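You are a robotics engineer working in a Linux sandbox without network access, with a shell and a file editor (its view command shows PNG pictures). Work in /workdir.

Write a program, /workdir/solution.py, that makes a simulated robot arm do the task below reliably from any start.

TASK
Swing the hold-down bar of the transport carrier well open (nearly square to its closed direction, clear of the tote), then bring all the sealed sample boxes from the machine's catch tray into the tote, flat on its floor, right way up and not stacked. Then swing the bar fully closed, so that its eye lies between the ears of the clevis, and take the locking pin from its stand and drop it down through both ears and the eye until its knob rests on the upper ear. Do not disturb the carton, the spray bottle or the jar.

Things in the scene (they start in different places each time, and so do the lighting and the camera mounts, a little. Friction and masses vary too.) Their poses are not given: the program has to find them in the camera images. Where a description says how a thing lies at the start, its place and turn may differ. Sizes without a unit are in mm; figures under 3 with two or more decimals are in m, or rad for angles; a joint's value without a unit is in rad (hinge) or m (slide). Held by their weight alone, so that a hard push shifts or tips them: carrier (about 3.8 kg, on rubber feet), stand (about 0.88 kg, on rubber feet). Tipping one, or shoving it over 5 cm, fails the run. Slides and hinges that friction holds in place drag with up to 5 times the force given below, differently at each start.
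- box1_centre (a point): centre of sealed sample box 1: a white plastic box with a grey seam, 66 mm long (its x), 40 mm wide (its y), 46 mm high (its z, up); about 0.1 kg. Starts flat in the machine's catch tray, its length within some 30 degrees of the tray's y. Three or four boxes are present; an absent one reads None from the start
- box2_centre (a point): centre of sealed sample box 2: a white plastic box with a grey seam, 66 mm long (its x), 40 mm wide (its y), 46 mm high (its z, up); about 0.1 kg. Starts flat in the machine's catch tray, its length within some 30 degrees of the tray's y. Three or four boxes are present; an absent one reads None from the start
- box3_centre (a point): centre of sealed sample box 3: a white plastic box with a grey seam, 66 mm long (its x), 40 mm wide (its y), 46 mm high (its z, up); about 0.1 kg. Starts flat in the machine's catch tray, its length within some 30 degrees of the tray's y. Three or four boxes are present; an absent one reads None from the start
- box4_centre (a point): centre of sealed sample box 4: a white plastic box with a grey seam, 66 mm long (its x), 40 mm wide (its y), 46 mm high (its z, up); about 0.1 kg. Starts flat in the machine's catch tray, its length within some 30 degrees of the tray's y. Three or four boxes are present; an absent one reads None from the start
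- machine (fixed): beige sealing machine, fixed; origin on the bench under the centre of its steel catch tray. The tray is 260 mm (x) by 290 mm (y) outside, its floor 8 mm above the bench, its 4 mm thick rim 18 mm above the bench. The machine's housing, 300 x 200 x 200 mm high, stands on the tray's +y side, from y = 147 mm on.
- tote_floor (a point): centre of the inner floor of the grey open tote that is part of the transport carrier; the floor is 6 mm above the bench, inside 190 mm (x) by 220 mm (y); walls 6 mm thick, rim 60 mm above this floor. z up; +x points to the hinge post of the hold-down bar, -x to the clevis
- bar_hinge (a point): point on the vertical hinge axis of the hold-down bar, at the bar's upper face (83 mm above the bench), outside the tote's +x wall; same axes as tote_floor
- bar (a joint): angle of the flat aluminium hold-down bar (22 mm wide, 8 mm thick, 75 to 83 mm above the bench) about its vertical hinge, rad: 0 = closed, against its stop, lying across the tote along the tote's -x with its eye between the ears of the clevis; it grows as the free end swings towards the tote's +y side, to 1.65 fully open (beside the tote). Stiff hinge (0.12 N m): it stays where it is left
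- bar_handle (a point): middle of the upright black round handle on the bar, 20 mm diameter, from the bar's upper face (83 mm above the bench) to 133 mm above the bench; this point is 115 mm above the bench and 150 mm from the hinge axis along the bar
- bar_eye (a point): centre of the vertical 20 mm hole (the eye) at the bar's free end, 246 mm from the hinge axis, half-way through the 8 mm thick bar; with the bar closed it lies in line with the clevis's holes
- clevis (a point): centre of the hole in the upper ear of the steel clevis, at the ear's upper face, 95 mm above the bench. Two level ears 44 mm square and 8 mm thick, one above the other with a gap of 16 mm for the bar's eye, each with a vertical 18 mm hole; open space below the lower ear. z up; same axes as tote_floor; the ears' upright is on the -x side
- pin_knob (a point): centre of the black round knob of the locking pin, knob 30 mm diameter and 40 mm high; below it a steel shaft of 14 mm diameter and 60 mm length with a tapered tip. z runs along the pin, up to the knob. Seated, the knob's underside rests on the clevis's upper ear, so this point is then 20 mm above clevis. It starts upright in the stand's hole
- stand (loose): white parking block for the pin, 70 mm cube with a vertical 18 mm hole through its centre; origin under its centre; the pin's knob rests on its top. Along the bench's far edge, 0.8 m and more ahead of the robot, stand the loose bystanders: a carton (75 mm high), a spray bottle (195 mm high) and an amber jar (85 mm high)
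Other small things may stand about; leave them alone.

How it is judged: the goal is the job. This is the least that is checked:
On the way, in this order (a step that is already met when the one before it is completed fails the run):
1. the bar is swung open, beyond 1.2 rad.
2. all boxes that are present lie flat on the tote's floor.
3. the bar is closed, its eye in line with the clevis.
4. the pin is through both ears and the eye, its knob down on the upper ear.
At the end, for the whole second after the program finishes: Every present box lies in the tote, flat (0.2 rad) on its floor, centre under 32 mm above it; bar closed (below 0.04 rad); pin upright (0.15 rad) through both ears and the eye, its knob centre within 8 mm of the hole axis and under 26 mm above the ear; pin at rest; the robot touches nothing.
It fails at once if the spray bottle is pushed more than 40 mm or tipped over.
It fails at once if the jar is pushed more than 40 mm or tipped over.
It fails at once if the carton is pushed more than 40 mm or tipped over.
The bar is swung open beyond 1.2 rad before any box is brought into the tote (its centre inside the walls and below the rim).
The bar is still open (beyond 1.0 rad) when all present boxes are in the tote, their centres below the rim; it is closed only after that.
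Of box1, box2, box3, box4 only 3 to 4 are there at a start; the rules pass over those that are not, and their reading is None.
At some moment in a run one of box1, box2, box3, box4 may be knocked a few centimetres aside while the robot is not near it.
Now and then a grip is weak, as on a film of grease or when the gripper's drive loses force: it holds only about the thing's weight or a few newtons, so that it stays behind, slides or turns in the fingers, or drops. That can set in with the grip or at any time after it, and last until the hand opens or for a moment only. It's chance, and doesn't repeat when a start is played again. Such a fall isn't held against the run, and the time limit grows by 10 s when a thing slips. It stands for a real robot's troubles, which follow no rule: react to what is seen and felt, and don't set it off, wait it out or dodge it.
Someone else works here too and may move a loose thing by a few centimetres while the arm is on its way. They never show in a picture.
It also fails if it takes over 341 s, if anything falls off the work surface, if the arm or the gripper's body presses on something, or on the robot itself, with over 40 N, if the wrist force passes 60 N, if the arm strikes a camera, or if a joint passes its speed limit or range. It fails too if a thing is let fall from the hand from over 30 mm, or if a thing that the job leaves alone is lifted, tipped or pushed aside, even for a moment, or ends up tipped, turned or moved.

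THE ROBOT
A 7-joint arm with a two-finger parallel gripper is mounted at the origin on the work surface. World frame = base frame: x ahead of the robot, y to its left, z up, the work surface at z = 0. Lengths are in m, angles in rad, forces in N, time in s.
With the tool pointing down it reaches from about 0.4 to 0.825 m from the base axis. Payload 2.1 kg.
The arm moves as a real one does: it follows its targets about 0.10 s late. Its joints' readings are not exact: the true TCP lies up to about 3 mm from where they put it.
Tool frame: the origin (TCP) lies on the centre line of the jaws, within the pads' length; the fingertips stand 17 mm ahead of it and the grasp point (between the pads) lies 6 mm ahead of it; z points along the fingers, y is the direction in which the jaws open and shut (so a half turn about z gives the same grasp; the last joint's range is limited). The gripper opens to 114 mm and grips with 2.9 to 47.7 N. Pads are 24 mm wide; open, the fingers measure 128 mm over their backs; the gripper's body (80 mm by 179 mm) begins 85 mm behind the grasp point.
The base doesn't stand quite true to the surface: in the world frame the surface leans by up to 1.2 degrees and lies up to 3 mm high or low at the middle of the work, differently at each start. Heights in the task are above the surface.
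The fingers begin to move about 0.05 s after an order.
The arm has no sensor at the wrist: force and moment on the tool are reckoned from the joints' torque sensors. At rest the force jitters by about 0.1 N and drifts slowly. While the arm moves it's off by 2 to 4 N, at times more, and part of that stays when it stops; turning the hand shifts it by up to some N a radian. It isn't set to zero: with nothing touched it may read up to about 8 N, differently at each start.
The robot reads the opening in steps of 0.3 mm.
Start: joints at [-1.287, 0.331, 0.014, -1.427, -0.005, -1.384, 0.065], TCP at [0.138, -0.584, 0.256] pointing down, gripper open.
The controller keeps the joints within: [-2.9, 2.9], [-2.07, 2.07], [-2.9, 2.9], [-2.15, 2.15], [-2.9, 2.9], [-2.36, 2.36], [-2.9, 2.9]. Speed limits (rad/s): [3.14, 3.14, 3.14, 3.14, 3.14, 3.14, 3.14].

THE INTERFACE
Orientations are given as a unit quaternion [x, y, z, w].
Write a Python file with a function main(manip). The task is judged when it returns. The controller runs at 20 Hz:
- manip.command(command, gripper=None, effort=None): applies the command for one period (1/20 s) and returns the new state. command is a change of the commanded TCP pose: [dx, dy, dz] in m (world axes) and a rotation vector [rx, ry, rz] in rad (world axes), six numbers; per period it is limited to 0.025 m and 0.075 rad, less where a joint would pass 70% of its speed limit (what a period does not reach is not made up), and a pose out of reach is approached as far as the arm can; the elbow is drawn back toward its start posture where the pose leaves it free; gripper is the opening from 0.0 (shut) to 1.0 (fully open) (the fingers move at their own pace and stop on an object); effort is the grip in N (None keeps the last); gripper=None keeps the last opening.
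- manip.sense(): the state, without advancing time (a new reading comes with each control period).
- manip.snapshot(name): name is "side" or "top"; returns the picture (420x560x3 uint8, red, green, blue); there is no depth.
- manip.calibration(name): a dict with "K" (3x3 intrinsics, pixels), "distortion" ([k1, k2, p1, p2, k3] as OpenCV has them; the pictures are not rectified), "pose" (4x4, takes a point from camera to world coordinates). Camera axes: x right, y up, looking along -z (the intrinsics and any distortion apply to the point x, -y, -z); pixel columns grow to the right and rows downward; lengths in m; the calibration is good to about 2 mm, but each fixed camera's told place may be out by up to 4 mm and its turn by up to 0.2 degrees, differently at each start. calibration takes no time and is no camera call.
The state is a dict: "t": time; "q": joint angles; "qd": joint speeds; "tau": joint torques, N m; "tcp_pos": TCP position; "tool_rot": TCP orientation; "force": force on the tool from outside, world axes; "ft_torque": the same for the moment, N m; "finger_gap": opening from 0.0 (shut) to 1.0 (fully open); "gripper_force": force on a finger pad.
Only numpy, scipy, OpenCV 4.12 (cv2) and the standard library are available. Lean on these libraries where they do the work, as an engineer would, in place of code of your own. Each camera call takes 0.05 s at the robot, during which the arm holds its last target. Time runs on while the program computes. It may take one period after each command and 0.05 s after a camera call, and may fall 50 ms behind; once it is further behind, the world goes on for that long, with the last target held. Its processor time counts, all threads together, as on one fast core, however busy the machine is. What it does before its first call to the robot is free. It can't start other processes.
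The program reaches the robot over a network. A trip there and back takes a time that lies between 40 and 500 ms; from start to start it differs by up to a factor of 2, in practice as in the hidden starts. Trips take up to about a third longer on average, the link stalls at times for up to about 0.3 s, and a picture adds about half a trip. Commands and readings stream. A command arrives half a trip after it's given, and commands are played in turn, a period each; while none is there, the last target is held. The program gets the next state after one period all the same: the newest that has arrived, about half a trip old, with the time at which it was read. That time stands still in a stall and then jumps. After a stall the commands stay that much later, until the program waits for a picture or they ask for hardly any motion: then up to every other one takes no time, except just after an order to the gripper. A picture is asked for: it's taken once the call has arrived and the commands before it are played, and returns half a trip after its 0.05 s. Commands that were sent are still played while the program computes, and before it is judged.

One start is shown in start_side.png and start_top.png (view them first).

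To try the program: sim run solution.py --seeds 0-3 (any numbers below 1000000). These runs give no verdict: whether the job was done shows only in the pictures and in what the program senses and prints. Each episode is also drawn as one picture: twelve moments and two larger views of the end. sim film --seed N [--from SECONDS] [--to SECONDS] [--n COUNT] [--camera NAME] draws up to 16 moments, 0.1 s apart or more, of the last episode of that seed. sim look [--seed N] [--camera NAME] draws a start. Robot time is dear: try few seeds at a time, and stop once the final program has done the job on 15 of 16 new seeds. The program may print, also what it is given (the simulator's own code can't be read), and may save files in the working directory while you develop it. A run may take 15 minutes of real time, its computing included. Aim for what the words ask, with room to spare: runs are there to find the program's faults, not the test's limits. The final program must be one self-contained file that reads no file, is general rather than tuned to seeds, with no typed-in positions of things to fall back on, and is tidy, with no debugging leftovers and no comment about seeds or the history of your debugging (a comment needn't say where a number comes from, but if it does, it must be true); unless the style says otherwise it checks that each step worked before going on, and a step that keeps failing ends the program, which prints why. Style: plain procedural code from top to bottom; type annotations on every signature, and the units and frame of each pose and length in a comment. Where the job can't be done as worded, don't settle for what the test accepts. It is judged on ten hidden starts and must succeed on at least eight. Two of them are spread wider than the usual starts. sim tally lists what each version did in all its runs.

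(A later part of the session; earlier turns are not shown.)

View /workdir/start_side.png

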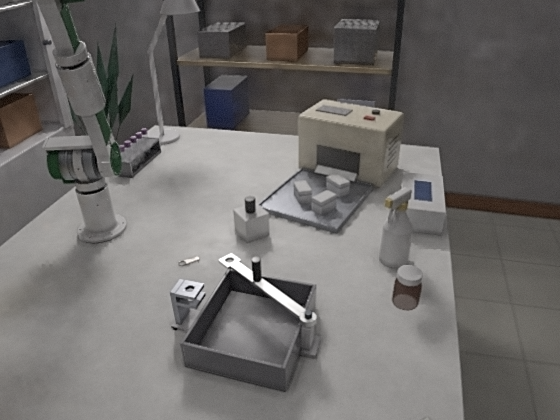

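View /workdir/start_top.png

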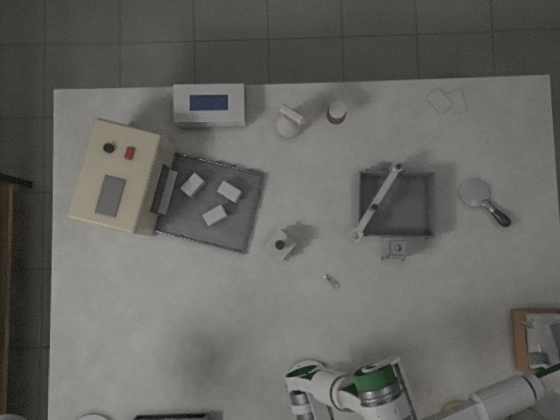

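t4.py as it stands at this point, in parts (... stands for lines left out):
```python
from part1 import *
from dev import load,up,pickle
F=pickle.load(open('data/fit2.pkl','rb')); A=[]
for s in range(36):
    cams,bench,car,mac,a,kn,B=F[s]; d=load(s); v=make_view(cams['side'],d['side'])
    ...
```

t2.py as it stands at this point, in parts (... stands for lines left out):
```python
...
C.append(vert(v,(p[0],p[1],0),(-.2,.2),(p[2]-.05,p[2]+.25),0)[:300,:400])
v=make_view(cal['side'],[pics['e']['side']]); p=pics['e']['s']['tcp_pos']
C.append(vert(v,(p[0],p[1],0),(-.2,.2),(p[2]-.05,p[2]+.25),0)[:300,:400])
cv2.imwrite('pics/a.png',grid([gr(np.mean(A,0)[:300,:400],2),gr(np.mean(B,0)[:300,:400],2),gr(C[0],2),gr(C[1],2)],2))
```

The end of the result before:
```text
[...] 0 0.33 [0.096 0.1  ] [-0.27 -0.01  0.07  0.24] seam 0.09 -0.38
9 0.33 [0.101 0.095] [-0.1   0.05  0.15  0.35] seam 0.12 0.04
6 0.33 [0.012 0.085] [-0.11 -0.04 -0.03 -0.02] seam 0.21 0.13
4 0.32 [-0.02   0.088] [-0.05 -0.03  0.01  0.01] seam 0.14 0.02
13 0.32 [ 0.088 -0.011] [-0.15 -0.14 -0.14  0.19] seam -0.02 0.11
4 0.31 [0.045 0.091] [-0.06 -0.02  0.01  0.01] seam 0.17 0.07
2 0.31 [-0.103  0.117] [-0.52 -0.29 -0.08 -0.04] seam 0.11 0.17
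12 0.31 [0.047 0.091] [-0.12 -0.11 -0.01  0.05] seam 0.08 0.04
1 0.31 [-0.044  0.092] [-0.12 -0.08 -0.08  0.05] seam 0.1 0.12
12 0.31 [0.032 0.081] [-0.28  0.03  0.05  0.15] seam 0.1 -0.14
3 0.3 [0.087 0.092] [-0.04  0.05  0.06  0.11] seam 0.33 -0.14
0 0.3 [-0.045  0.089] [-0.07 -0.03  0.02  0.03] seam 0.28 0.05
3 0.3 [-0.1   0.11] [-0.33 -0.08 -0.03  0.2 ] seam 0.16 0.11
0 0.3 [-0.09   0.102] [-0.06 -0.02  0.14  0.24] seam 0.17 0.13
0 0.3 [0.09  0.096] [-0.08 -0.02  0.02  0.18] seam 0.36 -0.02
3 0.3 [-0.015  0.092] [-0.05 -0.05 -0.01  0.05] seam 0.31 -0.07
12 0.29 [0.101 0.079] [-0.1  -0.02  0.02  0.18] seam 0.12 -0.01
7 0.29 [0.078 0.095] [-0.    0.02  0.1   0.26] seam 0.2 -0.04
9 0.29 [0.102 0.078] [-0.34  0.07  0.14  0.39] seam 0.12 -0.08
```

```bash
cd /workdir; cat > t8.py <<'E'
from rep import *
from dev import load
F=pickle.load(open('data/fit2.pkl','rb')); ims=[]
order=np.argsort([-transform(bar_pose(f[2],1.57),np.array([-.2,0]))[0] for f in F])
for s in order[:8]:
    cams,bench,car,mac,a,kn,B=F[s]; d=load(s); v=make_view(cams['top'],d['top'])
    xs=np.arange(.3,-.05,-.001); ys=np.arange(.4,-.05,-.001)
    im=up(sample(v['rgb'],project(v,transform(car,grid(xs,ys,[.083]).reshape(len(xs),len(ys),3))))[:350,:450]*1.4,1)
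    for ang,col in((1.57,(0,0,255)),(1.65,(0,255,255))):
        P=to_local(car,transform(bar_pose(car,ang),np.array([[0,.011],[-.228,.011],[-.228,.019],[-.265,.019],[-.265,-.019],[-.228,-.019],[-.228,-.011],[0,-.011]])))
        cv2.polylines(im,[np.int32(np.c_[(.4-P[:,1])*1e3,(.3-P[:,0])*1e3])],True,col)
    cv2.putText(im,'%d %.3f'%(s,handle_place(car,1.57)[0]),(5,340),0,.7,(0,255,255),2); ims.append(im)
cv2.imwrite('pics/a.png',dev.grid(ims,4))
E
python3 t8.py; sim tally
```

View /workdir/pics/a.png

```text
version 1, probe.py: 2 runs, on seeds 0-1; peak wrist force 1 N, highest fall 0 mm, largest shift of a thing to be left alone 0 mm
version 2, probe.py: 36 runs, on seeds 0-35; peak wrist force 1 N, highest fall 0 mm, largest shift of a thing to be left alone 0 mm
version 3, probe2.py: 1 runs, on seeds 0; peak wrist force 21 N, highest fall 0 mm, largest shift of a thing to be left alone 0 mm
version 4, devrun.py: 1 runs, on seeds 0; peak wrist force 21 N, highest fall 0 mm, largest shift of a thing to be left alone 0 mm
version 5, devrun.py: 4 runs, on seeds 1-4; peak wrist force 23 N, highest fall 0 mm, largest shift of a thing to be left alone 0 mm
version 6, devrun.py: 8 runs, on seeds 5-12; peak wrist force 27 N, highest fall 0 mm, largest shift of a thing to be left alone 0 mm
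The program as it stands hasn't run.
```

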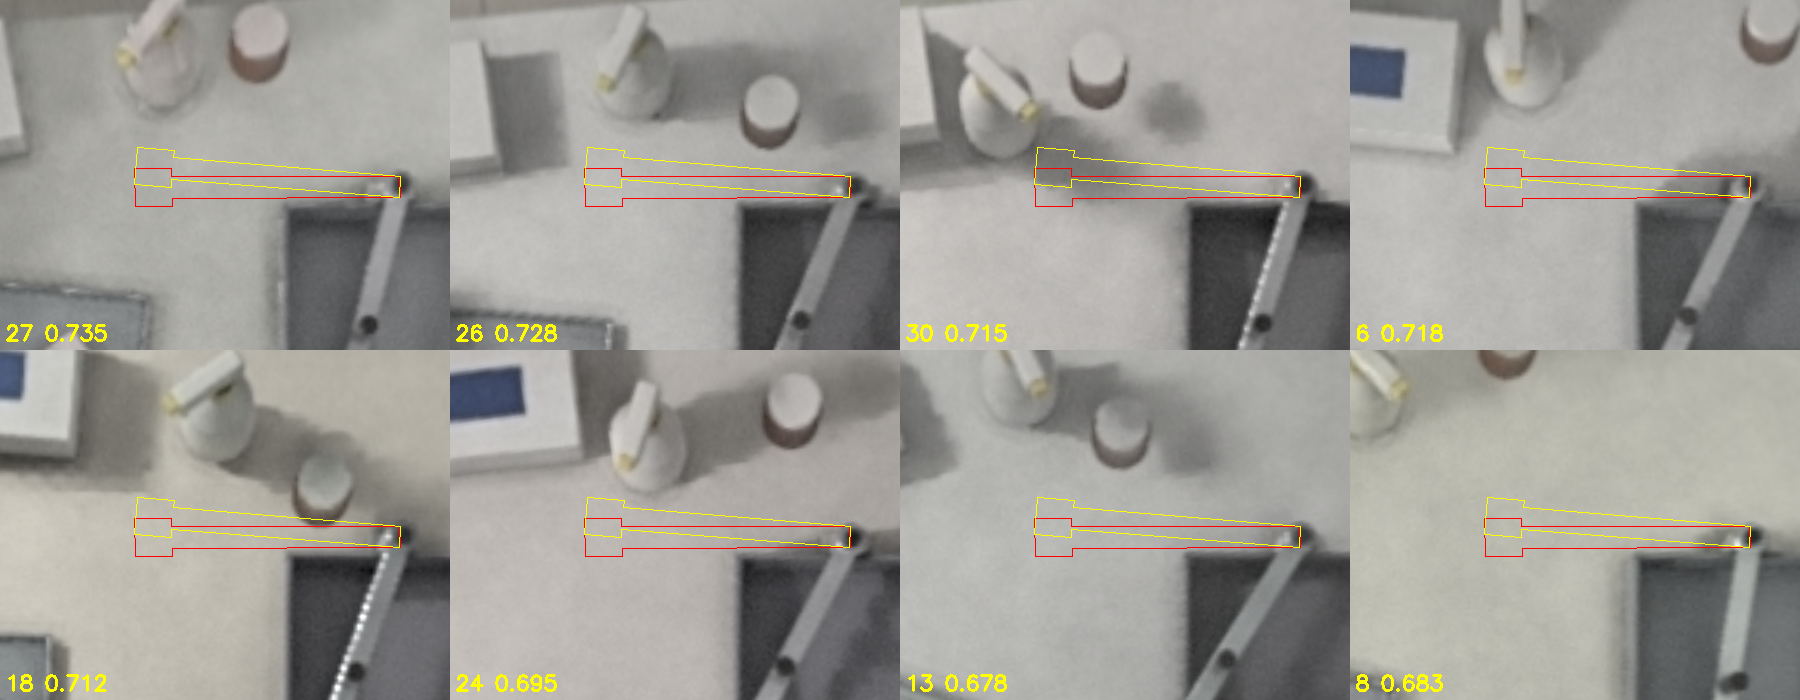

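```bash
cd /workdir; python3 - <<'E'
import pickle,numpy as np
from scipy.spatial.transform import Rotation as R
from scipy.optimize import least_squares
A=[]
for s in range(13):
    log,_,_=pickle.load(open(f'data/r{s:03d}.pkl','rb'))
    A+= [[np.hypot(*u['tcp_pos'][:2]),u['tcp_pos'][2],*u['q']] for *_,u in log[::5]]
A=np.array(A); print(A.min(0).round(2),A.max(0).round(2))
f=lambda p:A[:,0]**2+(A[:,1]+p[0])**2-p[1]-p[2]*np.cos(A[:,5]+p[3])
r=least_squares(f,[.1,.4,.4,0]); p=r.x; print(p,np.abs(r.fun).max())
for z in(.045,.1,.2): print(z,np.sqrt(p[1]+p[2]*np.cos(-2.15+p[3])-(z+p[0])**2),np.sqrt(p[1]+p[2]-(z+p[0])**2))
E
```

```text
[ 0.42  0.03 -1.29 -0.04 -0.55 -2.13 -0.23 -1.45 -2.21] [ 0.74  0.26  0.89  0.73  0.51 -1.08  0.13 -0.82  2.06]
[ 0.11816899  0.44880342  0.44414365 -0.03045993] 0.039086148081808554
0.045 0.4097149414010258 0.9307647115964426
0.1 0.38326589212321366 0.9194288222646524
0.2 0.3053832765960846 0.88978399669275
```

```bash
cd /workdir; python3 - <<'E'
s=open('part1.py').read()
def rep(a,b):
    global s
    assert s.count(a)==1,a
    s=s.replace(a,b)
def cut(a,b,new):
    global s
    i=s.index(a); j=s.index(b,i) if b else len(s)
    s=s[:i]+new+s[j:]
rep('''BOX_LENGTH, BOX_WIDTH, BOX_HEIGHT = 0.066, 0.040, 0.046
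''','')
rep('''HINGE_X, CLEVIS_X = 0.113, -0.133  # m, carrier frame
''','''HINGE_X, CLEVIS_X = 0.113, -0.133  # m, carrier frame

# A "box" is a dict: its "pose", the height of the "floor" it lies on (m), its "rest" and a "score".
# For each way of resting, the box's size (m) and the direction of its lid, in the frame of its pose.
SIZE = {"upright": (0.066, 0.040, 0.046), "upside down": (0.040, 0.066, 0.046),
        "on its side": (0.046, 0.066, 0.040), "on its end": (0.046, 0.040, 0.066)}
LID = {"upright": (0, 0, 1), "upside down": (0, 0, -1), "on its side": (1, 0, 0), "on its end": (1, 0, 0)}
SEAM = 0.011  # m, from a box's centre towards its lid
''')
cut('def box_models','def for_both','''def box_models(rest: str, floor: float, seam: bool = True) -> dict:
    """Models, by camera, of a box resting at a height of floor (m); an upright one may show its seam."""
    size = SIZE[rest]
    top = (0, 0, floor + size[2])
    side = [rectangle(top, size, 0, 2), rectangle(top, size, 1, 2, True), rectangle((0, 0, floor), size, 0, 1, True)]
    if seam and rest == "upright":
        side += [rectangle((0, 0, floor + size[2] / 2 + SEAM + 0.004 * sign), size, sign, 2, True) for sign in (1, -1)]
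    return {"top": np.vstack([rectangle(top, size, 1, 2), rectangle(top, size, 0, 2)]), "side": np.vstack(side)}


''')
rep('''FRONT = (0.0''','''LYING_PIN = {"top": np.vstack([rectangle((0, 0, 0.02), (0.04, KNOB_WIDTH), -1, 2),  # the tip is towards +x
                               line((0.025, -0.007, 0.013), (0.07, -0.007, 0.008), 0, 3),
                               line((0.07, 0.007, 0.008), (0.025, 0.007, 0.013), 0, 3)])}
FRONT = (0.0''')
cut('def box_solids','def clearance','''def box_solids(boxes: list) -> Array:
    """The boxes as solids."""
    return np.array([[*box["pose"], *SIZE[box["rest"]][:2], box["floor"] + SIZE[box["rest"]][2]]
                     for box in boxes]).reshape(-1, 6)


def fixtures(scene: dict) -> Array:
    """All solids but the boxes, with a block over the bench's far edge, where the bystanders are."""
    return np.vstack([machine_solids(scene["machine"]), carrier_solids(scene["carrier"], scene["bar"]),
                      stand_solids(scene["knob"]), [1.0, 0, 0, 0.47, 2.0, 0.2]])


def outline(size: Any, height: float, pieces: int = 4) -> Array:
    """Midpoints of the pieces of each side of a level rectangle of a size at a height (m, own frame)."""
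    edges = rectangle((0, 0, height), size, 0, pieces)
    return (edges[:, :3] + edges[:, 3:6]) / 2


''')
cut('def boxes_overlap',None,'''def boxes_overlap(first: dict, second: dict) -> bool:
    """Whether the two boxes would reach well into each other."""
    shapes = [(tuple(1000 * box["pose"][:2]), tuple(1000 * np.array(SIZE[box["rest"]][:2]) - 10), np.degrees(box["pose"][2]))
              for box in (first, second)]
    return cv2.rotatedRectangleIntersection(*shapes)[0] != cv2.INTERSECT_NONE


def brightness_at(view: dict, pose: Array, points: Array) -> Array:
    """Log brightness of points (m) in the frame of the thing at pose."""
    return sample(view["brightness"], project(view, transform(pose, points))[None])[0]


def top_contrast(views: dict, box: dict) -> float:
    """How much brighter the box's top is than what lies beside it, on the second weakest side."""
    size = np.array(SIZE[box["rest"]])
    inner, outer = (brightness_at(views["top"], box["pose"], outline(size + grow, box["floor"] + size[2], 6))
                    for grow in (-0.012, 0.012))
    return float(np.sort((inner - outer).reshape(4, 6)[:, 1:5].mean(1))[1])


def seam_contrast(views: dict, box: dict) -> float:
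    """How much darker the line where the box's seam should be is than both its borders."""
    size, lid = np.array(SIZE[box["rest"]]), np.array(LID[box["rest"]])
    centre = np.array([0, 0, box["floor"] + size[2] / 2]) + SEAM * lid
    depths, weights = [], []
    for view in views.values():
        ray = view["pose"][:3, 3] - transform(box["pose"], centre)
        for face in np.vstack([np.eye(3), -np.eye(3)]):
            if face @ lid == 0:
                along = np.cross(face, lid) * size
                points = centre + face * size / 2 + np.outer(np.linspace(-0.35, 0.35, 9), along)
                low, seam, high = (brightness_at(view, box["pose"], points + shift * lid).mean() for shift in (-0.0075, 0, 0.0075))
                facing = transform(box["pose"] * [0, 0, 1], face) @ ray / np.linalg.norm(ray)
                depths.append(min(low, high) - seam)
                weights.append(max(facing - 0.3, 0) * np.linalg.norm(along))
    return float(np.average(depths, weights=weights))


def rest_merit(views: dict, box: dict) -> float:
    """A score for comparing ways in which one box might rest; upright has the benefit of the doubt."""
    shape = match(views, box_models(box["rest"], box["floor"], seam=False), box["pose"][None])[0]
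    return shape + 2.0 * np.clip(seam_contrast(views, box), 0, 0.07) + 0.05 * (box["rest"] == "upright")


def find_boxes(views: dict, places: Array, floor: float, solids: Array, rests: Any) -> list:
    """Possible boxes, best first, near places (x, y in m, bench frame), on floor (m), clear of solids."""
    yaws = np.arange(0, np.pi, np.pi / 12)
    everywhere = np.column_stack([np.repeat(places, len(yaws), 0), np.tile(yaws, len(places))])
    fits = []
    for rest in rests:
        models = box_models(rest, floor)
        poses = everywhere[np.argsort(-match(views, {"top": models["top"]}, everywhere, BLURRED))[:8000]]
        poses = poses[clearance(transform(poses, outline(np.subtract(SIZE[rest], 0.008), floor, 6)), solids) > 0]
        for pose, score in search(views, models, models, poses, 14, 0.08):
            box = max(({"pose": pose + [0, 0, flip], "floor": floor, "rest": rest} for flip in (0, np.pi)),
                      key=lambda option: seam_contrast(views, option))
            fits.append(dict(box, score=score + 0.7 * np.clip(top_contrast(views, box), 0, 0.25)))
    found = []
    for box in sorted(fits, key=lambda fit: -fit["score"] - (rest_merit(views, fit) * 3 if len(rests) > 1 else 0)):
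        if not any(boxes_overlap(box, other) for other in found):
            found.append(box)
    return sorted(found, key=lambda fit: -fit["score"])


def places_within(frame: Array, reach_x: float, reach_y: float) -> Array:
    """Places (x, y in m, bench frame) all over a rectangle that reaches this far (m) from the pose frame."""
    return transform(frame, grid(np.arange(-reach_x, reach_x, 0.005), np.arange(-reach_y, reach_y, 0.005)))


def changed_places(scene: dict) -> Array:
    """Places (x, y in m, bench frame) about which the top view differs from the first one."""
    now, first = scene["views"]["top"], scene["first_views"]["top"]
    change = cv2.GaussianBlur(now["brightness"] - first["brightness"], (0, 0), 1)
    change = cv2.blur((np.abs(change - np.median(change)) > 0.05).astype(np.float32), (21, 21))
    places = workspace(0.005, [0.03])
    return places[sample(change, project(now, places)[None])[0] > 0.2, :2]
''')
open('part1.py','w').write(s)

s=open('part2.py').read()
rep('''WRIST_RANGE = 2.55  # rad, largest yaw of the hand from the arm's own heading
''','''WRIST_RANGE = 2.55  # rad, largest yaw of the hand from the arm's own heading
WRIST_BEHIND_TCP, SHOULDER_HEIGHT = 0.40, 0.28  # m
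WRIST_REACH = (0.448, 0.86)  # m, least and greatest distance of the wrist from the shoulder
BODY = np.vstack([grid(np.linspace(-0.06, 0.025, 5), np.linspace(-0.09, 0.09, 10), [-0.079]),  # m, tool frame
                  grid([-0.06, -0.02, 0.025], np.linspace(-0.09, 0.09, 5), [-0.115, -0.15, -0.19]),
                  grid([-0.04, 0.04], [-0.04, 0.04], [-0.23, -0.28])])
''')
rep('''def tcp(robot''','''def hand_points(hands: Array, points: Array) -> Array:
    """Bench-frame places (hands, n, 3) of points (m, tool frame)."""
    return hands[:, None, :3] + np.einsum("hij,pj->hpi", hand_rotation(hands).as_matrix(), points)


def hand_clearance(hands: Array, opening: float, solids: Array) -> Array:
    """Room (m) between solids and the gripper at each of hands, its jaws at an opening (m)."""
    sides = np.outer([-1, 1], [opening / 2, opening / 2 + 0.008]).ravel()
    fingers = grid([-0.012, -0.004, 0.004, 0.012], sides, [FINGERTIP, -0.015, -0.05])
    return np.minimum(clearance(hand_points(hands, fingers), solids), clearance(hand_points(hands, BODY), solids) - 0.004)


def reachable(hands: Array) -> Array:
    """Those of hands that the arm can take, with their yaws wrapped about the arm's heading."""
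    heading = np.arctan2(hands[:, 1], hands[:, 0])
    turn = (hands[:, 3] - heading + np.pi) % (2 * np.pi) - np.pi
    wrist = hand_points(hands, np.array([[0, 0, -WRIST_BEHIND_TCP]]))[:, 0] - [0, 0, SHOULDER_HEIGHT]
    near, far = (np.linalg.norm(wrist + [0, 0, lift], axis=1) for lift in (0, TRAVEL_HEIGHT))
    good = (np.abs(turn) < WRIST_RANGE - np.abs(hands[:, 4])) & (near > WRIST_REACH[0]) & (far < WRIST_REACH[1])
    return np.column_stack([hands[:, :3], heading + turn, hands[:, 4]])[good]


def tcp(robot''')
rep('''    print("   settle", np.round((robot["hand"]-hand)*1e3,1)) #DBG
''','')
rep('''    for share in ramp(max(length / speed, np.linalg.norm(change[3:]) / 1.2, abs(change[3] - change[1]) / 1.8)):
''','''    duration = max(length / speed, abs(change[3]) / 1.2, abs(change[3] - change[1]) / 1.8, abs(change[4]) / 0.6)
    for share in ramp(duration) if duration > 0.02 else [1.0]:
''')
cut('def travel','def lower','''def way_over(start: Array, goal: Array, height: float) -> list:
    """Hands that lead from start up to a height (m), across with the fingers straight down, and to goal."""
    up, over = at_height(start, height), at_height(goal, height)
    return [up, up * [1, 1, 1, 1, 0], over * [1, 1, 1, 1, 0], over, goal]


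def travel(robot: dict, goal: Array, opening: float | None = None) -> None:
    """Move the hand up, over everything and down to goal, taking on an opening (m) once it is up."""
    up, *onward = way_over(robot["hand"], goal, max(TRAVEL_HEIGHT, robot["hand"][2], goal[2]))
    move(robot, up, 0.25)
    step(robot, up, opening)
    for hand in onward:
        move(robot, hand, 0.35 if hand[2] == robot["hand"][2] else 0.25)


def holding(robot: dict, width: float) -> bool:
    """Whether a thing of this width (m) is still between the jaws."""
    return gap(robot) > width - 0.006


def carry(robot: dict, goal: Array, height: float, width: float) -> bool:
    """Take a held thing of a width (m) to goal by way of a height (m); False as soon as it is lost."""
    return all(move(robot, hand, 0.35 if hand[2] == robot["hand"][2] else 0.18, lambda: holding(robot, width))
               for hand in way_over(robot["hand"], goal, height))


''')
cut('def still_there','# ---------------------------------------------------------------- the bar','''def still_there(robot: dict, scene: dict, models: dict, pose: Array) -> bool:
    """Whether the side camera shows a thing at pose about as well as it did at the last look.

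    A pose that has raised the alarm before and was then confirmed by a look is not doubted again:
    there the hand or its shadow is in the way.
    """
    if any(np.linalg.norm(pose[:2] - place) < 0.005 for place in scene["alarms"]):
        return True
    before = match({"side": scene["views"]["side"]}, models, pose[None])[0]
    now = match(take_views(robot, ("side",), 1), models, pose[None])[0]
    print("   still %.2f %.2f" % (before, now)) #DBG
    if now < 0.7 * before:
        scene["alarms"].append(pose[:2])
    return now >= 0.7 * before


def reach_down(robot: dict, scene: dict, hand: Array, top: float, opening: float, models: dict, pose: Array) -> bool:
    """Bring the jaws, at an opening (m), to hand round a thing at pose whose top is at a height (m).

    False if the thing has been moved since the last look or a finger meets something.
    """
    travel(robot, at_height(hand, top + FINGERTIP + 0.045), opening)
    if not still_there(robot, scene, models, pose):
        report(robot, "what the hand came for is no longer where it was seen")
        return False
    settle(robot)
    move(robot, at_height(hand, top + FINGERTIP + 0.013 + 0.012 * abs(hand[4])), 0.12)
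    if lower(robot, hand[2], 0.025, 7.0, empty=True):
        report(robot, "a finger met something on the way down")
        return False
    return True


def grip(robot: dict, width: float, opening: float, effort: float) -> bool:
    """Close the jaws with an effort (N) on a thing of a width (m); if that fails, back to opening (m)."""
    for _ in range(2):
        closed = set_jaws(robot, 0.0, effort)
        force = robot["state"]["gripper_force"]
        print("   grip", closed, force, np.round((tcp(robot) - robot["hand"][:3]) * 1e3, 1)) #DBG
        if abs(closed - width) < 0.004 and force > 0.7 * effort:
            return True
        report(robot, f"no good grip: {force:.0f} N at {closed * 1000:.0f} mm")
        set_jaws(robot, opening, effort)
        if abs(closed - width) >= 0.004:
            break
    return False


''')
rep('''BAR_OPEN = 1.56  # rad
''','''BAR_OPEN = (1.52, 1.57)  # rad, least and greatest angle to open it to
EYE_ARM, EYE_LIMIT = 0.246, 0.73  # m, from hinge to eye; bench x beyond which the eye nears the bystanders
''')
rep('''def push_to_stop''','''def open_angle(carrier: Array) -> float:
    """Angle (rad) to open the bar to: square, or a little less if that keeps it from the bystanders."""
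    hinge = bar_pose(carrier, 0.0)
    return float(np.clip(np.pi / 2 + carrier[2] + (EYE_LIMIT - hinge[0]) / EYE_ARM, *BAR_OPEN))


def push_to_stop''')
cut('''    hand = hand_on_handle(carrier, start)''','''    set_jaws(robot, CAGE''','''    if not reach_down(robot, scene, hand_on_handle(carrier, start), HANDLE_TOP, HANDLE_WIDTH + 0.03, CARRIER, carrier):
        return
''')
rep("else BAR_OPEN + 0.01","else open_angle(carrier)")
rep("BAR_OPEN - 0.1)","BAR_OPEN[0] - 0.06)")
cut('''    travel(robot, at_height(hands[0], CLEVIS''','''        return None''','''    if not reach_down(robot, scene, hands[0], CLEVIS_TOP, opening, CARRIER, carrier):
''')
cut('BOX_GRIP = ','# ---------------------------------------------------------------- the job','''# A "grasp" is a dict: the "box", the "hand", the "width" held and the "opening" on the way down (m),
# the "roll" (rad, change of pitch that rights the box, or 0), the "room" it leaves (m) and a "merit".

BOX_GRIP = 20.0  # N
GRASP_DEPTH = 0.009  # m, TCP under the top of a held box
CARRY_HEIGHT = 0.19  # m, TCP above the bench
ROLL = 1.2  # rad; turned this far, a box that is let go settles on its next face
SURE, DOUBTFUL = 0.62, 0.45  # scores of boxes


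def find_strays(scene: dict, known: list) -> list:
    """Possible boxes outside the tote and besides those known, where the first views showed none."""
    solids = np.vstack([machine_solids(scene["machine"])[:2], stand_solids(scene["knob"]), box_solids(known),
                        solids_at(scene["carrier"], [(0, 0, 0.202, 0.232, TOTE_RIM), (CLEVIS_X, 0, 0.07, 0.044, CLEVIS_TOP)])])
    places = changed_places(scene)
    places = places[clearance(np.pad(places, ((0, 0), (0, 1)))[:, None], solids) > 0.012]
    strays = []
    for box in find_boxes(scene["views"], places, 0.0, solids, SIZE) if len(places) else []:
        now, first = (match(scene[key], box_models(box["rest"], 0.0), box["pose"][None])[0] for key in ("views", "first_views"))
        print("   stray", np.round(box["pose"], 3), box["rest"], round(now, 2), round(first, 2)) #DBG
        if now > first + 0.15:
            strays.append(box)
    return strays


def take_stock(scene: dict) -> tuple[list, list, list]:
    """From the newest views: the boxes stowed in the tote, those still to move, and doubtful ones."""
    views, carrier, machine = scene["views"], scene["carrier"], scene["machine"]
    rests = list(SIZE) if scene["fallen"] else ["upright"]
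    tray = find_boxes(views, places_within(machine, 0.11, 0.125), TRAY_FLOOR, machine_solids(machine), rests)
    tote = find_boxes(views, places_within(carrier, 0.078, 0.093), TOTE_FLOOR, carrier_solids(carrier, np.pi / 2), rests)
    print("   tray", [(round(float(b["score"]), 2), b["rest"][-4:]) for b in tray], "tote", [(round(float(b["score"]), 2), b["rest"][-4:]) for b in tote]) #DBG

    def untried(boxes: list) -> list:
        return [box for box in boxes if all(np.linalg.norm(box["pose"][:2] - place) > 0.012 for place in scene["phantoms"])]

    tray, tote = untried(tray), [box for box in tote if box["score"] > SURE]
    stowed = [box for box in tote if box["rest"] == "upright"]
    loose = [box for box in tote if box["rest"] != "upright"] + [box for box in tray if box["score"] > SURE]
    doubtful = [box for box in tray if DOUBTFUL < box["score"] <= SURE]
    missing = scene["box_count"] - len(stowed) - len(loose)
    if missing > 0 and (scene["fallen"] or not doubtful):
        loose += untried(find_strays(scene, loose))[:missing]
    if not scene["fallen"]:
        scene["box_count"] = int(np.clip(len(stowed) + len(loose), scene["box_count"], 4))
    return stowed, loose, doubtful[:max(4 - len(stowed) - len(loose), 0)]


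def plan_grasp(box: dict, solids: Array) -> dict:
    """The best grasp of the box among solids: roomy, central, upright, and righting it if it is tipped."""
    size, pose = SIZE[box["rest"]], box["pose"]
    kinds = [(quarter, np.linspace(-0.45, 0.45, 7), 0.0) for quarter in range(4)]
    if box["rest"] != "upright":
        kinds += [(0, [-ROLL / 2], ROLL), (2, [ROLL / 2], -ROLL)]
    plans = []
    for quarter, pitches, roll in kinds:
        yaw, width = pose[2] + quarter * np.pi / 2, size[1 - quarter % 2]
        slides, tilts = grid(np.linspace(-1, 1, 5) * (0.27 * size[quarter % 2] - 0.006), pitches).T
        hands = reachable(np.column_stack(np.broadcast_arrays(
            pose[0] + slides * np.cos(yaw), pose[1] + slides * np.sin(yaw), box["floor"] + size[2] - GRASP_DEPTH, yaw, tilts)))
        for slack in (0.013, 0.009, 0.006) if len(hands) else ():
            room = np.minimum(hand_clearance(hands, width + 2 * slack, solids), slack)
            merit = (room - 0.25 * np.linalg.norm(hands[:, :2] - pose[:2], axis=1) - 0.012 * np.abs(hands[:, 4])
                     - 0.08 * width - 0.0003 * np.abs(hands[:, 3]) + 0.03 * (roll != 0) * (room > 0.004))
            best = merit.argmax()
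            plans.append({"box": box, "hand": hands[best], "width": width, "opening": width + 2 * slack,
                          "roll": roll, "room": room[best], "merit": merit[best]})
    if not plans:
        raise TaskFailed("a box lies out of reach")
    return max(plans, key=lambda plan: plan["merit"])


def plan_release(grasp: dict, scene: dict, others: list) -> Array:
    """Hand that sets the held box down: in a quarter of the tote, or in the tray if it was tipped."""
    box, hand = grasp["box"], grasp["hand"]
    size = SIZE[box["rest"]]
    if box["rest"] == "upright":
        frame, floor = scene["carrier"], TOTE_FLOOR
        spots = grid(np.arange(-8, 9) * 0.0084, np.arange(-9, 10) * 0.0087, np.arange(4) * np.pi / 2)
    else:
        frame, floor = scene["machine"], TRAY_FLOOR
        spots = grid(np.arange(-4, 5) * 0.02, np.arange(-5, 3) * 0.02, np.arange(8) * np.pi / 4)
    shell = transform(box["pose"], np.vstack([outline(size, box["floor"] + height, 8) for height in (0, size[2])]))
    held = hand_rotation(hand).inv().apply(shell - hand[:3])  # m, tool frame
    poses = compose(frame, spots)
    hands = np.column_stack(np.broadcast_arrays(0.0, 0.0, 0.0, poses[:, 2], hand[4] + grasp["roll"]))
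    offsets = hand_points(hands, held)
    hands[:, :2], hands[:, 2] = poses[:, :2] - offsets[..., :2].mean(1), floor - offsets[..., 2].min(1)
    hands = reachable(hands)
    solids, shells = np.vstack([fixtures(scene), box_solids(others)]), hand_points(hands, held)
    room = np.minimum(hand_clearance(hands, grasp["width"] + 0.012, solids), clearance(shells, solids))
    centres = to_local(frame, shells.mean(1))
    if box["rest"] == "upright":
        merit = np.minimum(room, 0.018) - 0.2 * np.abs(np.abs(centres) - [0.042, 0.052]).sum(1)
    else:
        merit = np.minimum(room, 0.03) - 0.05 * np.linalg.norm(centres - [0, -0.05], axis=1)
        if not grasp["roll"]:  # leave it where a grasp that rights it has room
            yaws = hands[:, 3] - hand[3] + box["pose"][2]
            merit += 0.01 * np.cos(yaws - frame[2] + np.pi / 2)
    merit = np.where(room > 0.002, merit - 0.001 * np.abs(hands[:, 3] - hand[3]), -np.inf)
    if not np.isfinite(merit).any():
        raise TaskFailed("there is no room to set the box down")
    best = merit.argmax(); print("   release", np.round(centres[best], 3), np.round(hands[best], 3), room[best]) #DBG
    return hands[merit.argmax()]


def pick_box(robot: dict, scene: dict, grasp: dict) -> bool:
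    """Close the jaws on a box; True if it is held. A box that proves not to be there is remembered."""
    box = grasp["box"]
    top = box["floor"] + SIZE[box["rest"]][2]
    if not reach_down(robot, scene, grasp["hand"], top, grasp["opening"], box_models(box["rest"], box["floor"]), box["pose"]):
        return False
    closed = grip(robot, grasp["width"], grasp["opening"], BOX_GRIP)
    if closed < 0.01:
        scene["phantoms"].append(box["pose"][:2])
    return closed > 0.01 and gap(robot) < grasp["width"] + 0.004


def put_box(robot: dict, scene: dict, grasp: dict, hand: Array) -> bool:
    """Carry the held box to hand, set it down by feel and let go; False if it is still held."""
    width = grasp["width"]
    if carry(robot, at_height(hand, hand[2] + 0.085), CARRY_HEIGHT, width):
        if not still_there(robot, scene, CARRIER, scene["carrier"]):
            return False
        settle(robot)
        if not lower(robot, hand[2] + 0.012, 0.033, 6.0):
            lower(robot, hand[2] - 0.014, 0.012, 4.5)
    print("   set down at", (tcp(robot)[2] - hand[2]) * 1e3, gap(robot)) #DBG
    short = tcp(robot)[2] - hand[2]
    if holding(robot, width) and short > 0.028:
        report(robot, "the box met something above the floor")
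        return False
    if not holding(robot, width):
        report(robot, "the box slipped out of the jaws")
    scene["fallen"] |= not holding(robot, width) or short > 0.009
    if holding(robot, width):
        set_jaws(robot, width + 0.012, BOX_GRIP)
        move(robot, at_height(hand, hand[2] + 0.05), 0.12)
    return True


def load_boxes(robot: dict, scene: dict) -> None:
    """Move boxes until all lie upright in the tote. A doubtful one is checked by closing the jaws on it."""
    for _ in range(14):
        stowed, loose, doubtful = take_stock(scene)
        report(robot, f"boxes: {len(stowed)} stowed, {len(loose)} to move, {len(doubtful)} doubtful")
        if len(stowed) >= 4 or not loose + doubtful:
            if len(stowed) < scene["box_count"]:
                raise TaskFailed("a box cannot be found")
            return
        boxes = stowed + loose + doubtful
        grasp = max((plan_grasp(box, np.vstack([fixtures(scene), box_solids([other for other in boxes if other is not box])]))
                     for box in loose or doubtful[:1]), key=lambda plan: plan["merit"])
        print("   grasp", grasp["box"]["rest"], np.round(grasp["hand"], 3), grasp["width"], grasp["opening"], round(grasp["room"], 4), grasp["roll"]) #DBG
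        if grasp["room"] < -0.003:
            raise TaskFailed("there is no room for the fingers beside a box")
        release = plan_release(grasp, scene, [other for other in boxes if other is not grasp["box"]])
        if pick_box(robot, scene, grasp):
            scene["box_count"] = min(max(scene["box_count"], len(stowed) + 1), 4)
            for retries_left in (2, 1, 0):
                if put_box(robot, scene, grasp, release):
                    break
                if not retries_left:
                    raise TaskFailed("the box could not be set down")
                look(robot, scene)
                release = plan_release(grasp, scene, sum(take_stock(scene), []))
        look(robot, scene)
    raise TaskFailed("the boxes could not all be stowed")


# ---------------------------------------------------------------- the pin
# A "hold" is a dict: the "neck" (centre of the knob's underside; m, tool frame) and the "pitch" (rad)
# of the hand at which the held pin is upright.

PIN_GRIP = 25.0  # N
PIN_OPENING = KNOB_WIDTH + 0.028  # m
PIN_SEEN = 0.55  # score
PIN_DROOP = 0.17  # rad, slope of a pin that lies on its tip and its knob's edge


def pick_standing_pin(robot: dict, scene: dict) -> dict | None:
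    """Draw the pin out of its stand; returns the hold, or None if that did not work."""
    neck = np.array([*scene["knob"], STAND_TOP])
    hands = reachable(np.array([[*neck + [0, 0, 0.01 + FINGERTIP], 0.0, pitch] for pitch in (0.0, -0.15, -0.3)]))
    if not len(hands):
        raise TaskFailed("the pin stands out of reach")
    hand = hands[0]
    if not reach_down(robot, scene, hand, KNOB_TOP, PIN_OPENING, KNOB, facing_side_camera(scene["views"], scene["knob"])):
        return None
    set_jaws(robot, 0.0, 4.0)
    if not grip(robot, KNOB_WIDTH, PIN_OPENING, PIN_GRIP):
        return None
    if not move(robot, at_height(hand, hand[2] + SHAFT_LENGTH), 0.06, lambda: holding(robot, KNOB_WIDTH)):
        report(robot, "the pin slipped out of the jaws")
        return None
    return {"neck": hand_rotation(hand).inv().apply(neck - hand[:3]), "pitch": hand[4]}


def find_lying_pin(scene: dict) -> Array:
    """Pose of a fallen pin: origin under its knob's centre, +x towards its tip."""
    places, yaws = changed_places(scene), np.arange(0, 2 * np.pi, np.pi / 12)
    poses = np.column_stack([np.repeat(places, len(yaws), 0), np.tile(yaws, len(places))])
    for pose, score in search(scene["views"], LYING_PIN, LYING_PIN, poses, 20, 0.08):
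        knob = grid([-0.012, 0, 0.012], [-0.007, 0.007], [0.02])
        now, first = (brightness_at(scene[key]["top"], pose, knob).mean() for key in ("views", "first_views"))
        print("   lying", np.round(pose, 3), score, now, first) #DBG
        if score > 0.45 and now < first - 0.3:
            return pose
    raise TaskFailed("the pin has fallen and cannot be found")


def pick_lying_pin(robot: dict, scene: dict) -> dict | None:
    """Grip a fallen pin's knob with the hand aslant, so that it can be turned upright; hold or None."""
    pose, slant = find_lying_pin(scene), (np.pi / 2 - PIN_DROOP) / 2
    place = transform(pose, np.array([-0.008, 0.0]))
    hands = reachable(np.array([[*place, 0.028, pose[2], slant], [*place, 0.028, pose[2] + np.pi, -slant]]))
    room = hand_clearance(hands, PIN_OPENING, fixtures(scene)) if len(hands) else np.array([-1.0])
    print("   lying grasp", hands, room) #DBG
    if room.max() < 0.002:
        raise TaskFailed("the pin has fallen where the hand cannot get at it")
    hand = hands[room.argmax()]
    travel(robot, at_height(hand, 0.07), PIN_OPENING)
    settle(robot)
    lower(robot, 0.008, 0.012, 5.0, empty=True)
    floor = tcp(robot)[2] - FINGERTIP * np.cos(slant) - 0.012 * np.sin(slant)  # m, under the fingertips' corners
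    print("   floor", floor) #DBG
    hand = at_height(hand, tcp(robot)[2] + 0.003)
    move(robot, hand, 0.05)
    if floor > 0.016 or not grip(robot, KNOB_WIDTH, PIN_OPENING, PIN_GRIP):
        return None
    neck = transform(pose, np.array([0.02, 0.0, floor + KNOB_WIDTH / 2]))
    return {"neck": hand_rotation(hand).inv().apply(neck - hand[:3]), "pitch": -hand[4]}


def plan_seat(scene: dict, hold: dict) -> Array:
    """Hand at which the held pin's knob rests on the clevis."""
    hands = np.column_stack(np.broadcast_arrays(0.0, 0.0, 0.0, np.arange(12) * np.pi / 6, hold["pitch"]))
    hole = transform(scene["carrier"], np.array([CLEVIS_X, 0.0, CLEVIS_TOP]))
    hands[:, :3] = hole - hand_points(hands, hold["neck"][None])[:, 0]
    hands = reachable(hands)
    room = np.minimum(hand_clearance(hands, PIN_OPENING, fixtures(scene)), 0.005)
    return hands[(room - 0.0005 * np.abs(hands[:, 3])).argmax()]


def insert_pin(robot: dict, scene: dict, hold: dict) -> None:
    """Feel the held pin into the clevis until its knob rests, and let go; returns early if it is lost."""
    ring = [radius * np.array([np.cos(turn), np.sin(turn), 0]) for radius in (0.005, 0.009)  # m, turned with the hand
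            for turn in np.radians([0, 180, 60, 240, 120, 300])]
    hover = SHAFT_LENGTH + 0.022  # m, above the seat
    seat = plan_seat(scene, hold)
    height = seat[2] + hover if robot["hand"][2] > STAND_TOP + SHAFT_LENGTH else 0.24
    held = carry(robot, at_height(seat, seat[2] + hover), height, KNOB_WIDTH)
    if held and not still_there(robot, scene, CARRIER, scene["carrier"]):
        look(robot, scene)
        seat = plan_seat(scene, hold)
        held = carry(robot, at_height(seat, seat[2] + hover), LOOKOUT[2], KNOB_WIDTH)
    for offset in [np.zeros(3)] + ring if held else []:
        move(robot, seat + [*transform(np.array([0, 0, seat[3]]), offset + [0, 0, hover]), 0, 0], 0.08)
        settle(robot)
        lower(robot, seat[2] - 0.009, 0.018, 8.0)
        short = tcp(robot)[2] - seat[2]
        print("   lateral", np.round((tcp(robot) - seat[:3]) * 1e3, 1)) #DBG
        if not holding(robot, KNOB_WIDTH):
            break
        if short < 0.025:
            set_jaws(robot, PIN_OPENING, PIN_GRIP)
            move(robot, at_height(robot["hand"], robot["hand"][2] + 0.04), 0.1)
            return
        report(robot, f"the pin stopped {short * 1000:.0f} mm above its seat")
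        move(robot, at_height(robot["hand"], seat[2] + hover), 0.08)
    if holding(robot, KNOB_WIDTH):
        raise TaskFailed("the pin would not go into the clevis")
    report(robot, "the pin slipped out of the jaws")


def pin_rise(scene: dict) -> float | None:
    """Height (m) at which the cameras show the knob above the clevis's upper ear, or None."""
    pose = facing_side_camera(scene["views"], transform(scene["carrier"], np.array([CLEVIS_X, 0.0])))
    rises = np.arange(0, 0.05, 0.004)
    scores = [refine(scene["views"], dark_post(KNOB_WIDTH, CLEVIS_TOP + rise, CLEVIS_TOP + rise + 0.04), pose, 0.001, 0.0)[1]
              for rise in rises]
    print("   seated", np.round(scores, 2), scene["knob_score"]) #DBG
    return float(rises[np.argmax(scores)]) if max(scores) > PIN_SEEN else None


def lock_bar(robot: dict, scene: dict) -> None:
    """Fetch and insert the pin until the cameras show its knob down on the clevis."""
    for _ in range(5):
        hold = pick_standing_pin(robot, scene) if scene["knob_score"] > PIN_SEEN else pick_lying_pin(robot, scene)
        if hold is not None:
            insert_pin(robot, scene, hold)
        look(robot, scene)
        rise = pin_rise(scene)
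        if rise is not None and rise > 0.005:
            raise TaskFailed(f"the pin is stuck {rise * 1000:.0f} mm above its seat")
        if rise is not None:
            return
    raise TaskFailed("the pin could not be seated")


''')
cut('def grip(','# ---------------------------------------------------------------- the bar','''def grip(robot: dict, width: float, opening: float, effort: float) -> float | None:
    """Grip a thing of a width (m) with an effort (N). Returns None if it is held; if not, the jaws go
    back to an opening (m) and the gap (m) that they had closed to is returned."""
    for _ in range(2):
        closed = set_jaws(robot, 0.0, effort)
        force, fits = robot["state"]["gripper_force"], abs(closed - width) < 0.004
        print("   grip", closed, force, np.round((tcp(robot) - robot["hand"][:3]) * 1e3, 1)) #DBG
        if fits and force > 0.7 * effort:
            return None
        report(robot, f"no good grip: {force:.0f} N at {closed * 1000:.0f} mm")
        set_jaws(robot, opening, effort)
        if not fits:
            break
    return closed


''')
s=s.replace('''-> float | None:
    """Grip a thing of a width (m) with an effort (N). Returns None if it is held; if not, the jaws go
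    back to an opening (m) and the gap (m) that they had closed to is returned."""''','''-> tuple[bool, float]:
    """Grip a thing of a width (m) with an effort (N), or else go back to an opening (m).

    Returns whether it is held, and the gap (m) that the jaws closed to.
    """''').replace('''            return None
        report(robot, f"no good''','''            return True, closed
        report(robot, f"no good''').replace("    return closed\n","    return False, closed\n")
rep('''    closed = grip(robot, grasp["width"]''','''    held, closed = grip(robot, grasp["width"]''')
rep('''    return closed > 0.01 and gap(robot) < grasp["width"] + 0.004''','''    return held''')
s=s.replace("not grip(robot, KNOB_WIDTH, PIN_OPENING, PIN_GRIP):","not grip(robot, KNOB_WIDTH, PIN_OPENING, PIN_GRIP)[0]:")
rep('''    scene["knob"], scene["knob_score"] = find_knob(views, scene["knob"] + grid(nearby, nearby))
''','''    knob, scene["knob_score"] = find_knob(views, scene["knob"] + grid(nearby, nearby))
    if scene["knob_score"] > PIN_SEEN:
        scene["knob"] = knob
''')
rep('''PIN_SEEN = 0.55  # score
''','')
rep('''TRAVEL_HEIGHT = 0.21''','''PIN_SEEN = 0.55  # least score of a knob
TRAVEL_HEIGHT = 0.21''')
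rep('''"knob": knob, "knob_score": knob_score}''','''"knob": knob, "knob_score": knob_score, "box_count": 3, "fallen": False, "phantoms": [], "alarms": []}''')
open('part2.py','w').write(s)
E
cat part1.py part2.py > lib.py
cat > t9.py <<'E'
from rep import *
from dev import load
from multiprocessing import Pool
import lib,time
lib.print=lambda *a:None
def job(s):
    if s>=100:
        s-=100; cams,bench,car,mac,a,kn,B=pickle.load(open('data/fit2.pkl','rb'))[s]; d=load(s); VV=[{n:make_view(cams[n],d[n]) for n in cams}]; V0=VV[0]
    else:
        log,VV,bench,car,mac=replay(s); V0=VV[0][1]; VV=[v for t,v in VV if 'top' in v][-4:-2]; kn=find_knob(V0,workspace(.005,[0]))[0]
        car=refine(VV[0],CARRIER,find_carrier(VV[0]),.002,.01)[0]
    o=''
    for V in VV:
      for fallen in (False,True):
        sc=dict(views=V,first_views=V0,machine=mac,carrier=car,bar=1.56,knob=kn,box_count=3,fallen=fallen,phantoms=[])
        t=time.process_time(); st,lo,do=take_stock(sc); t=time.process_time()-t
        f=lambda L:' '.join('%.2f%s'%(b['score'],'' if b['rest']=='upright' else b['rest'][-4:].upper()) for b in L)
        o+='%d %s [%s] [%s] [%s] %.1fs'%(s,fallen,f(st),f(lo),f(do),t)
        if not fallen and lo:
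            G=[plan_grasp(b,np.vstack([fixtures(sc),box_solids([x for x in lo+do if x is not b])])) for b in lo]
            o+='   '+' '.join('(%.0f p%.2f)'%(g['room']*1e3,g['hand'][4]) for g in G); plan_release(G[0],sc,st)
        o+='\n'
    return o
if __name__=='__main__': print(''.join(Pool(4).map(job,list(range(13))+list(range(100,136)),1)))
E
OMP_NUM_THREADS=1 OPENBLAS_NUM_THREADS=1 python3 t9.py
```

```text
0 False [0.95 0.89] [0.84] [] 1.1s   (13 p-0.00)
0 True [0.95 0.89] [0.84] [] 5.3s
0 False [0.96 0.96 0.91] [] [] 1.2s
0 True [0.96 0.96 0.91] [] [] 4.4s
1 False [0.89 0.88] [0.82] [0.55] 0.8s   (10 p-0.00)
1 True [0.89 0.88] [0.82] [0.55] 3.7s
1 False [0.89 0.88] [0.81] [0.54] 0.8s   (10 p-0.00)
1 True [0.89 0.88] [0.81] [0.54] 3.7s
2 False [0.88 0.85 0.79] [0.77] [] 1.0s   (13 p-0.00)
2 True [0.88 0.85 0.79] [0.77] [] 3.9s
2 False [0.95 0.88 0.85 0.80] [] [] 0.7s
2 True [0.95 0.88 0.85 0.80] [] [] 3.7s
3 False [0.90 0.80] [0.82] [] 1.0s   (13 p-0.00)
3 True [0.90 0.80] [0.82] [] 4.1s
3 False [0.91 0.91 0.82] [] [] 1.0s
3 True [0.91 0.91 0.82] [] [] 4.3s
4 False [0.93 0.88] [0.85] [] 1.1s   (13 p-0.00)
4 True [0.93 0.85] [0.85] [] 4.8s
4 False [0.93 0.89 0.88] [] [] 0.8s
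4 True [0.93 0.88 0.87] [] [] 3.7s
5 False [0.92 0.85 0.82] [] [] 0.8s
5 True [0.92 0.85 0.82] [] [] 4.1s
5 False [0.92 0.84 0.82] [] [] 1.2s
5 True [0.92 0.84 0.82] [] [] 3.7s
6 False [0.93 0.92 0.91] [0.81] [] 0.8s   (11 p-0.00)
6 True [0.93 0.92 0.91] [0.81] [] 4.1s
6 False [0.94 0.93 0.91 0.90] [] [] 0.9s
6 True [0.94 0.93 0.91 0.90] [] [] 3.9s
7 False [0.93 0.88] [0.86] [] 1.1s   (13 p-0.00)
7 True [0.93] [0.95SIDE 0.86] [] 4.7s
7 False [0.93 0.88 0.88] [] [] 1.1s
7 True [0.93 0.88] [0.95SIDE] [] 4.9s
8 False [0.89 0.89 0.88] [0.79] [] 0.9s   (13 p-0.00)
8 True [0.89 0.89 0.88] [0.79] [] 3.3s
8 False [0.91 0.90 0.90 0.88] [] [] 0.7s
8 True [0.91 0.90 0.90 0.88] [] [] 3.2s
9 False [0.96 0.94 0.85] [0.64] [] 0.8s   (13 p-0.00)
9 True [0.96 0.94 0.85] [0.64] [] 3.3s
9 False [0.96 0.94 0.92 0.86] [] [] 0.8s
9 True [0.96 0.94 0.92 0.86] [] [] 3.1s
10 False [0.89 0.84] [0.84] [] 1.0s   (13 p-0.00)
10 True [0.89 0.84] [0.84] [] 3.6s
10 False [0.87 0.87 0.84] [] [] 0.8s
10 True [0.87 0.87 0.84] [] [] 3.3s
11 False [0.93 0.88] [0.77] [0.54] 1.1s   (13 p-0.00)
11 True [0.93 0.88] [0.77] [0.54] 4.8s
11 False [0.93 0.92 0.88] [] [0.53] 1.1s
11 True [0.93 0.92] [0.93DOWN] [0.52] 4.4s
12 False [0.94 0.87] [0.87] [] 0.7s   (10 p-0.00)
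12 True [0.94 0.87] [0.87] [] 3.1s
12 False [0.94 0.90 0.87] [] [] 0.7s
12 True [0.94 0.90 0.87] [] [] 3.2s
0 False [] [0.85 0.84 0.73] [] 1.1s   (13 p-0.00) (13 p-0.00) (13 p-0.00)
0 True [] [0.65 END 0.85 0.84 0.73] [] 4.5s
1 False [] [0.89 0.84 0.78] [] 0.8s   (13 p-0.00) (13 p-0.00) (13 p-0.00)
1 True [] [0.89 0.84 0.78] [] 3.3s
2 False [] [0.88 0.85 0.79 0.78] [] 0.9s   (13 p-0.00) (13 p-0.00) (13 p-0.00) (3 p0.45)
2 True [] [0.88 0.85 0.79 0.78] [] 3.3s
3 False [] [0.90 0.82 0.74] [] 1.0s   (13 p-0.00) (13 p-0.00) (13 p-0.00)
3 True [] [0.90 0.82 0.74] [] 4.6s
4 False [] [0.87 0.87 0.85] [] 0.8s   (13 p-0.00) (13 p-0.00) (13 p-0.00)
4 True [] [0.87 0.87 0.85] [] 3.4s
5 False [] [0.91 0.90 0.86] [] 0.7s   (13 p-0.00) (13 p-0.00) (13 p-0.00)
5 True [] [0.91 0.90 0.86] [] 3.1s
6 False [] [0.85 0.84 0.82 0.79] [] 1.0s   (13 p-0.00) (13 p-0.00) (10 p-0.00) (13 p-0.00)
6 True [] [0.85 0.84 0.82 0.79] [] 3.8s
7 False [] [0.87 0.83 0.76] [] 1.0s   (13 p-0.00) (13 p-0.00) (13 p-0.00)
7 True [] [0.87 0.83 0.76] [] 4.0s
8 False [] [0.84 0.81 0.74 0.74] [] 0.7s   (13 p-0.00) (13 p-0.00) (12 p-0.00) (13 p-0.00)
8 True [] [0.84 0.81 0.74 0.73] [] 3.1s
9 False [] [0.83 0.76 0.76 0.64] [] 0.7s   (13 p-0.00) (13 p-0.00) (13 p-0.00) (13 p-0.00)
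9 True [] [0.83 0.76 0.76 0.64] [] 3.1s
10 False [] [0.85 0.81 0.73] [] 0.7s   (13 p-0.00) (13 p-0.00) (13 p-0.00)
10 True [] [0.85 0.81 0.73] [] 3.4s
11 False [] [0.82 0.80 0.76] [0.53] 0.7s   (11 p-0.00) (13 p-0.00) (13 p-0.00)
11 True [] [0.82 0.80 0.76] [0.53] 4.2s
12 False [] [0.81 0.79 0.78] [] 0.9s   (13 p-0.00) (13 p-0.00) (13 p-0.00)
12 True [] [0.81 0.79 0.78] [] 3.0s
13 False [] [0.77 0.77 0.74] [] 0.8s   (13 p-0.00) (13 p-0.00) (13 p-0.00)
13 True [] [0.77 0.77 0.74] [] 3.3s
14 False [] [0.87 0.86 0.84 0.77] [] 0.8s   (13 p-0.00) (9 p-0.00) (13 p-0.00) (13 p-0.00)
14 True [] [0.87 0.86 0.84 0.77] [] 3.3s
15 False [] [0.75 0.72 0.67] [0.52] 0.7s   (13 p-0.00) (13 p-0.00) (11 p-0.00)
15 True [] [0.75 0.72 0.67] [0.52] 3.3s
16 False [] [0.91 0.89 0.86] [] 0.8s   (13 p-0.00) (13 p-0.00) (13 p-0.00)
16 True [] [0.91 0.89 0.86] [] 3.6s
17 False [] [0.87 0.87 0.85] [] 1.0s   (13 p-0.00) (13 p-0.00) (13 p-0.00)
17 True [] [0.87 0.87 0.85] [] 3.7s
18 False [] [0.93 0.89 0.81 0.78] [] 0.8s   (13 p-0.00) (13 p-0.00) (13 p-0.00) (13 p-0.00)
18 True [] [0.93 0.89 0.81 0.78] [] 3.4s
19 False [] [0.82 0.77 0.73] [] 0.7s   (13 p-0.00) (13 p-0.00) (13 p-0.00)
19 True [] [0.82 0.77 0.73] [] 3.3s
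20 False [] [0.89 0.85 0.75 0.73] [] 0.7s   (13 p-0.00) (13 p-0.00) (13 p-0.00) (12 p-0.00)
20 True [] [0.89 0.85 0.75 0.73] [] 3.1s
21 False [] [0.83 0.74 0.67] [0.61] 0.8s   (10 p-0.00) (11 p-0.00) (13 p-0.00)
21 True [] [0.83 0.74 0.67] [0.61] 3.6s
22 False [] [0.88 0.86 0.84 0.77] [] 0.7s   (13 p-0.00) (11 p-0.00) (13 p-0.00) (11 p-0.00)
22 True [] [0.88 0.86 0.84 0.77] [] 3.1s
23 False [] [0.89 0.86] [0.62] 0.7s   (12 p-0.00) (13 p-0.00)
23 True [] [0.89 0.86] [0.62 0.52DOWN] 3.1s
24 False [] [0.84 0.83 0.66 0.65] [] 1.0s   (13 p-0.00) (11 p-0.00) (13 p-0.00) (13 p-0.00)
24 True [] [0.84 0.83 0.66 0.64] [] 3.9s
25 False [] [0.86 0.82 0.73] [0.56] 0.8s   (13 p-0.00) (13 p-0.00) (13 p-0.00)
25 True [] [0.86 0.82 0.73] [0.56] 3.8s
26 False [] [0.88 0.87 0.79] [] 0.7s   (13 p-0.00) (13 p-0.00) (13 p-0.00)
26 True [] [0.88 0.87 0.79] [] 3.5s
27 False [] [0.81 0.78 0.78 0.77] [] 0.9s   (13 p-0.00) (13 p-0.00) (13 p-0.00) (13 p-0.00)
27 True [] [0.81 0.78 0.78 0.77] [] 4.0s
28 False [] [0.78 0.76 0.75 0.71] [] 0.7s   (13 p-0.00) (12 p-0.00) (13 p-0.00) (12 p-0.00)
28 True [] [0.78 0.76 0.75 0.71] [] 3.2s
29 False [] [0.81 0.80 0.76] [] 0.9s   (13 p-0.00) (13 p-0.00) (13 p-0.00)
29 True [] [0.81 0.80 0.76] [] 3.2s
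30 False [] [0.87 0.84 0.80] [] 0.8s   (13 p-0.00) (13 p-0.00) (13 p-0.00)
30 True [] [0.87 0.84 0.80] [] 3.5s
31 False [] [0.90 0.86 0.76 0.66] [] 0.7s   (13 p-0.00) (13 p-0.00) (13 p-0.00) (13 p0.30)
31 True [] [0.90 0.86 0.76 0.66] [] 4.1s
32 False [] [0.86 0.85 0.64] [0.61] 0.8s   (13 p-0.00) (13 p-0.00) (13 p-0.00)
32 True [] [0.86 0.85 0.64] [0.61] 4.5s
33 False [] [0.86 0.80 0.79 0.72] [] 1.0s   (13 p-0.00) (13 p-0.00) (13 p-0.00) (13 p-0.00)
33 True [] [0.86 0.80 0.79 0.72] [] 5.0s
34 False [] [0.85 0.80 0.78 0.78] [] 1.0s   (13 p-0.00) (13 p-0.00) (13 p-0.00) (13 p0.30)
34 True [] [0.85 0.80 0.78 0.78] [] 4.7s
35 False [] [0.86 0.83 0.78 0.77] [] 1.0s   (13 p-0.00) (13 p-0.00) (13 p-0.00) (11 p-0.00)
35 True [] [0.86 0.83 0.78 0.77] [] 5.0s
```

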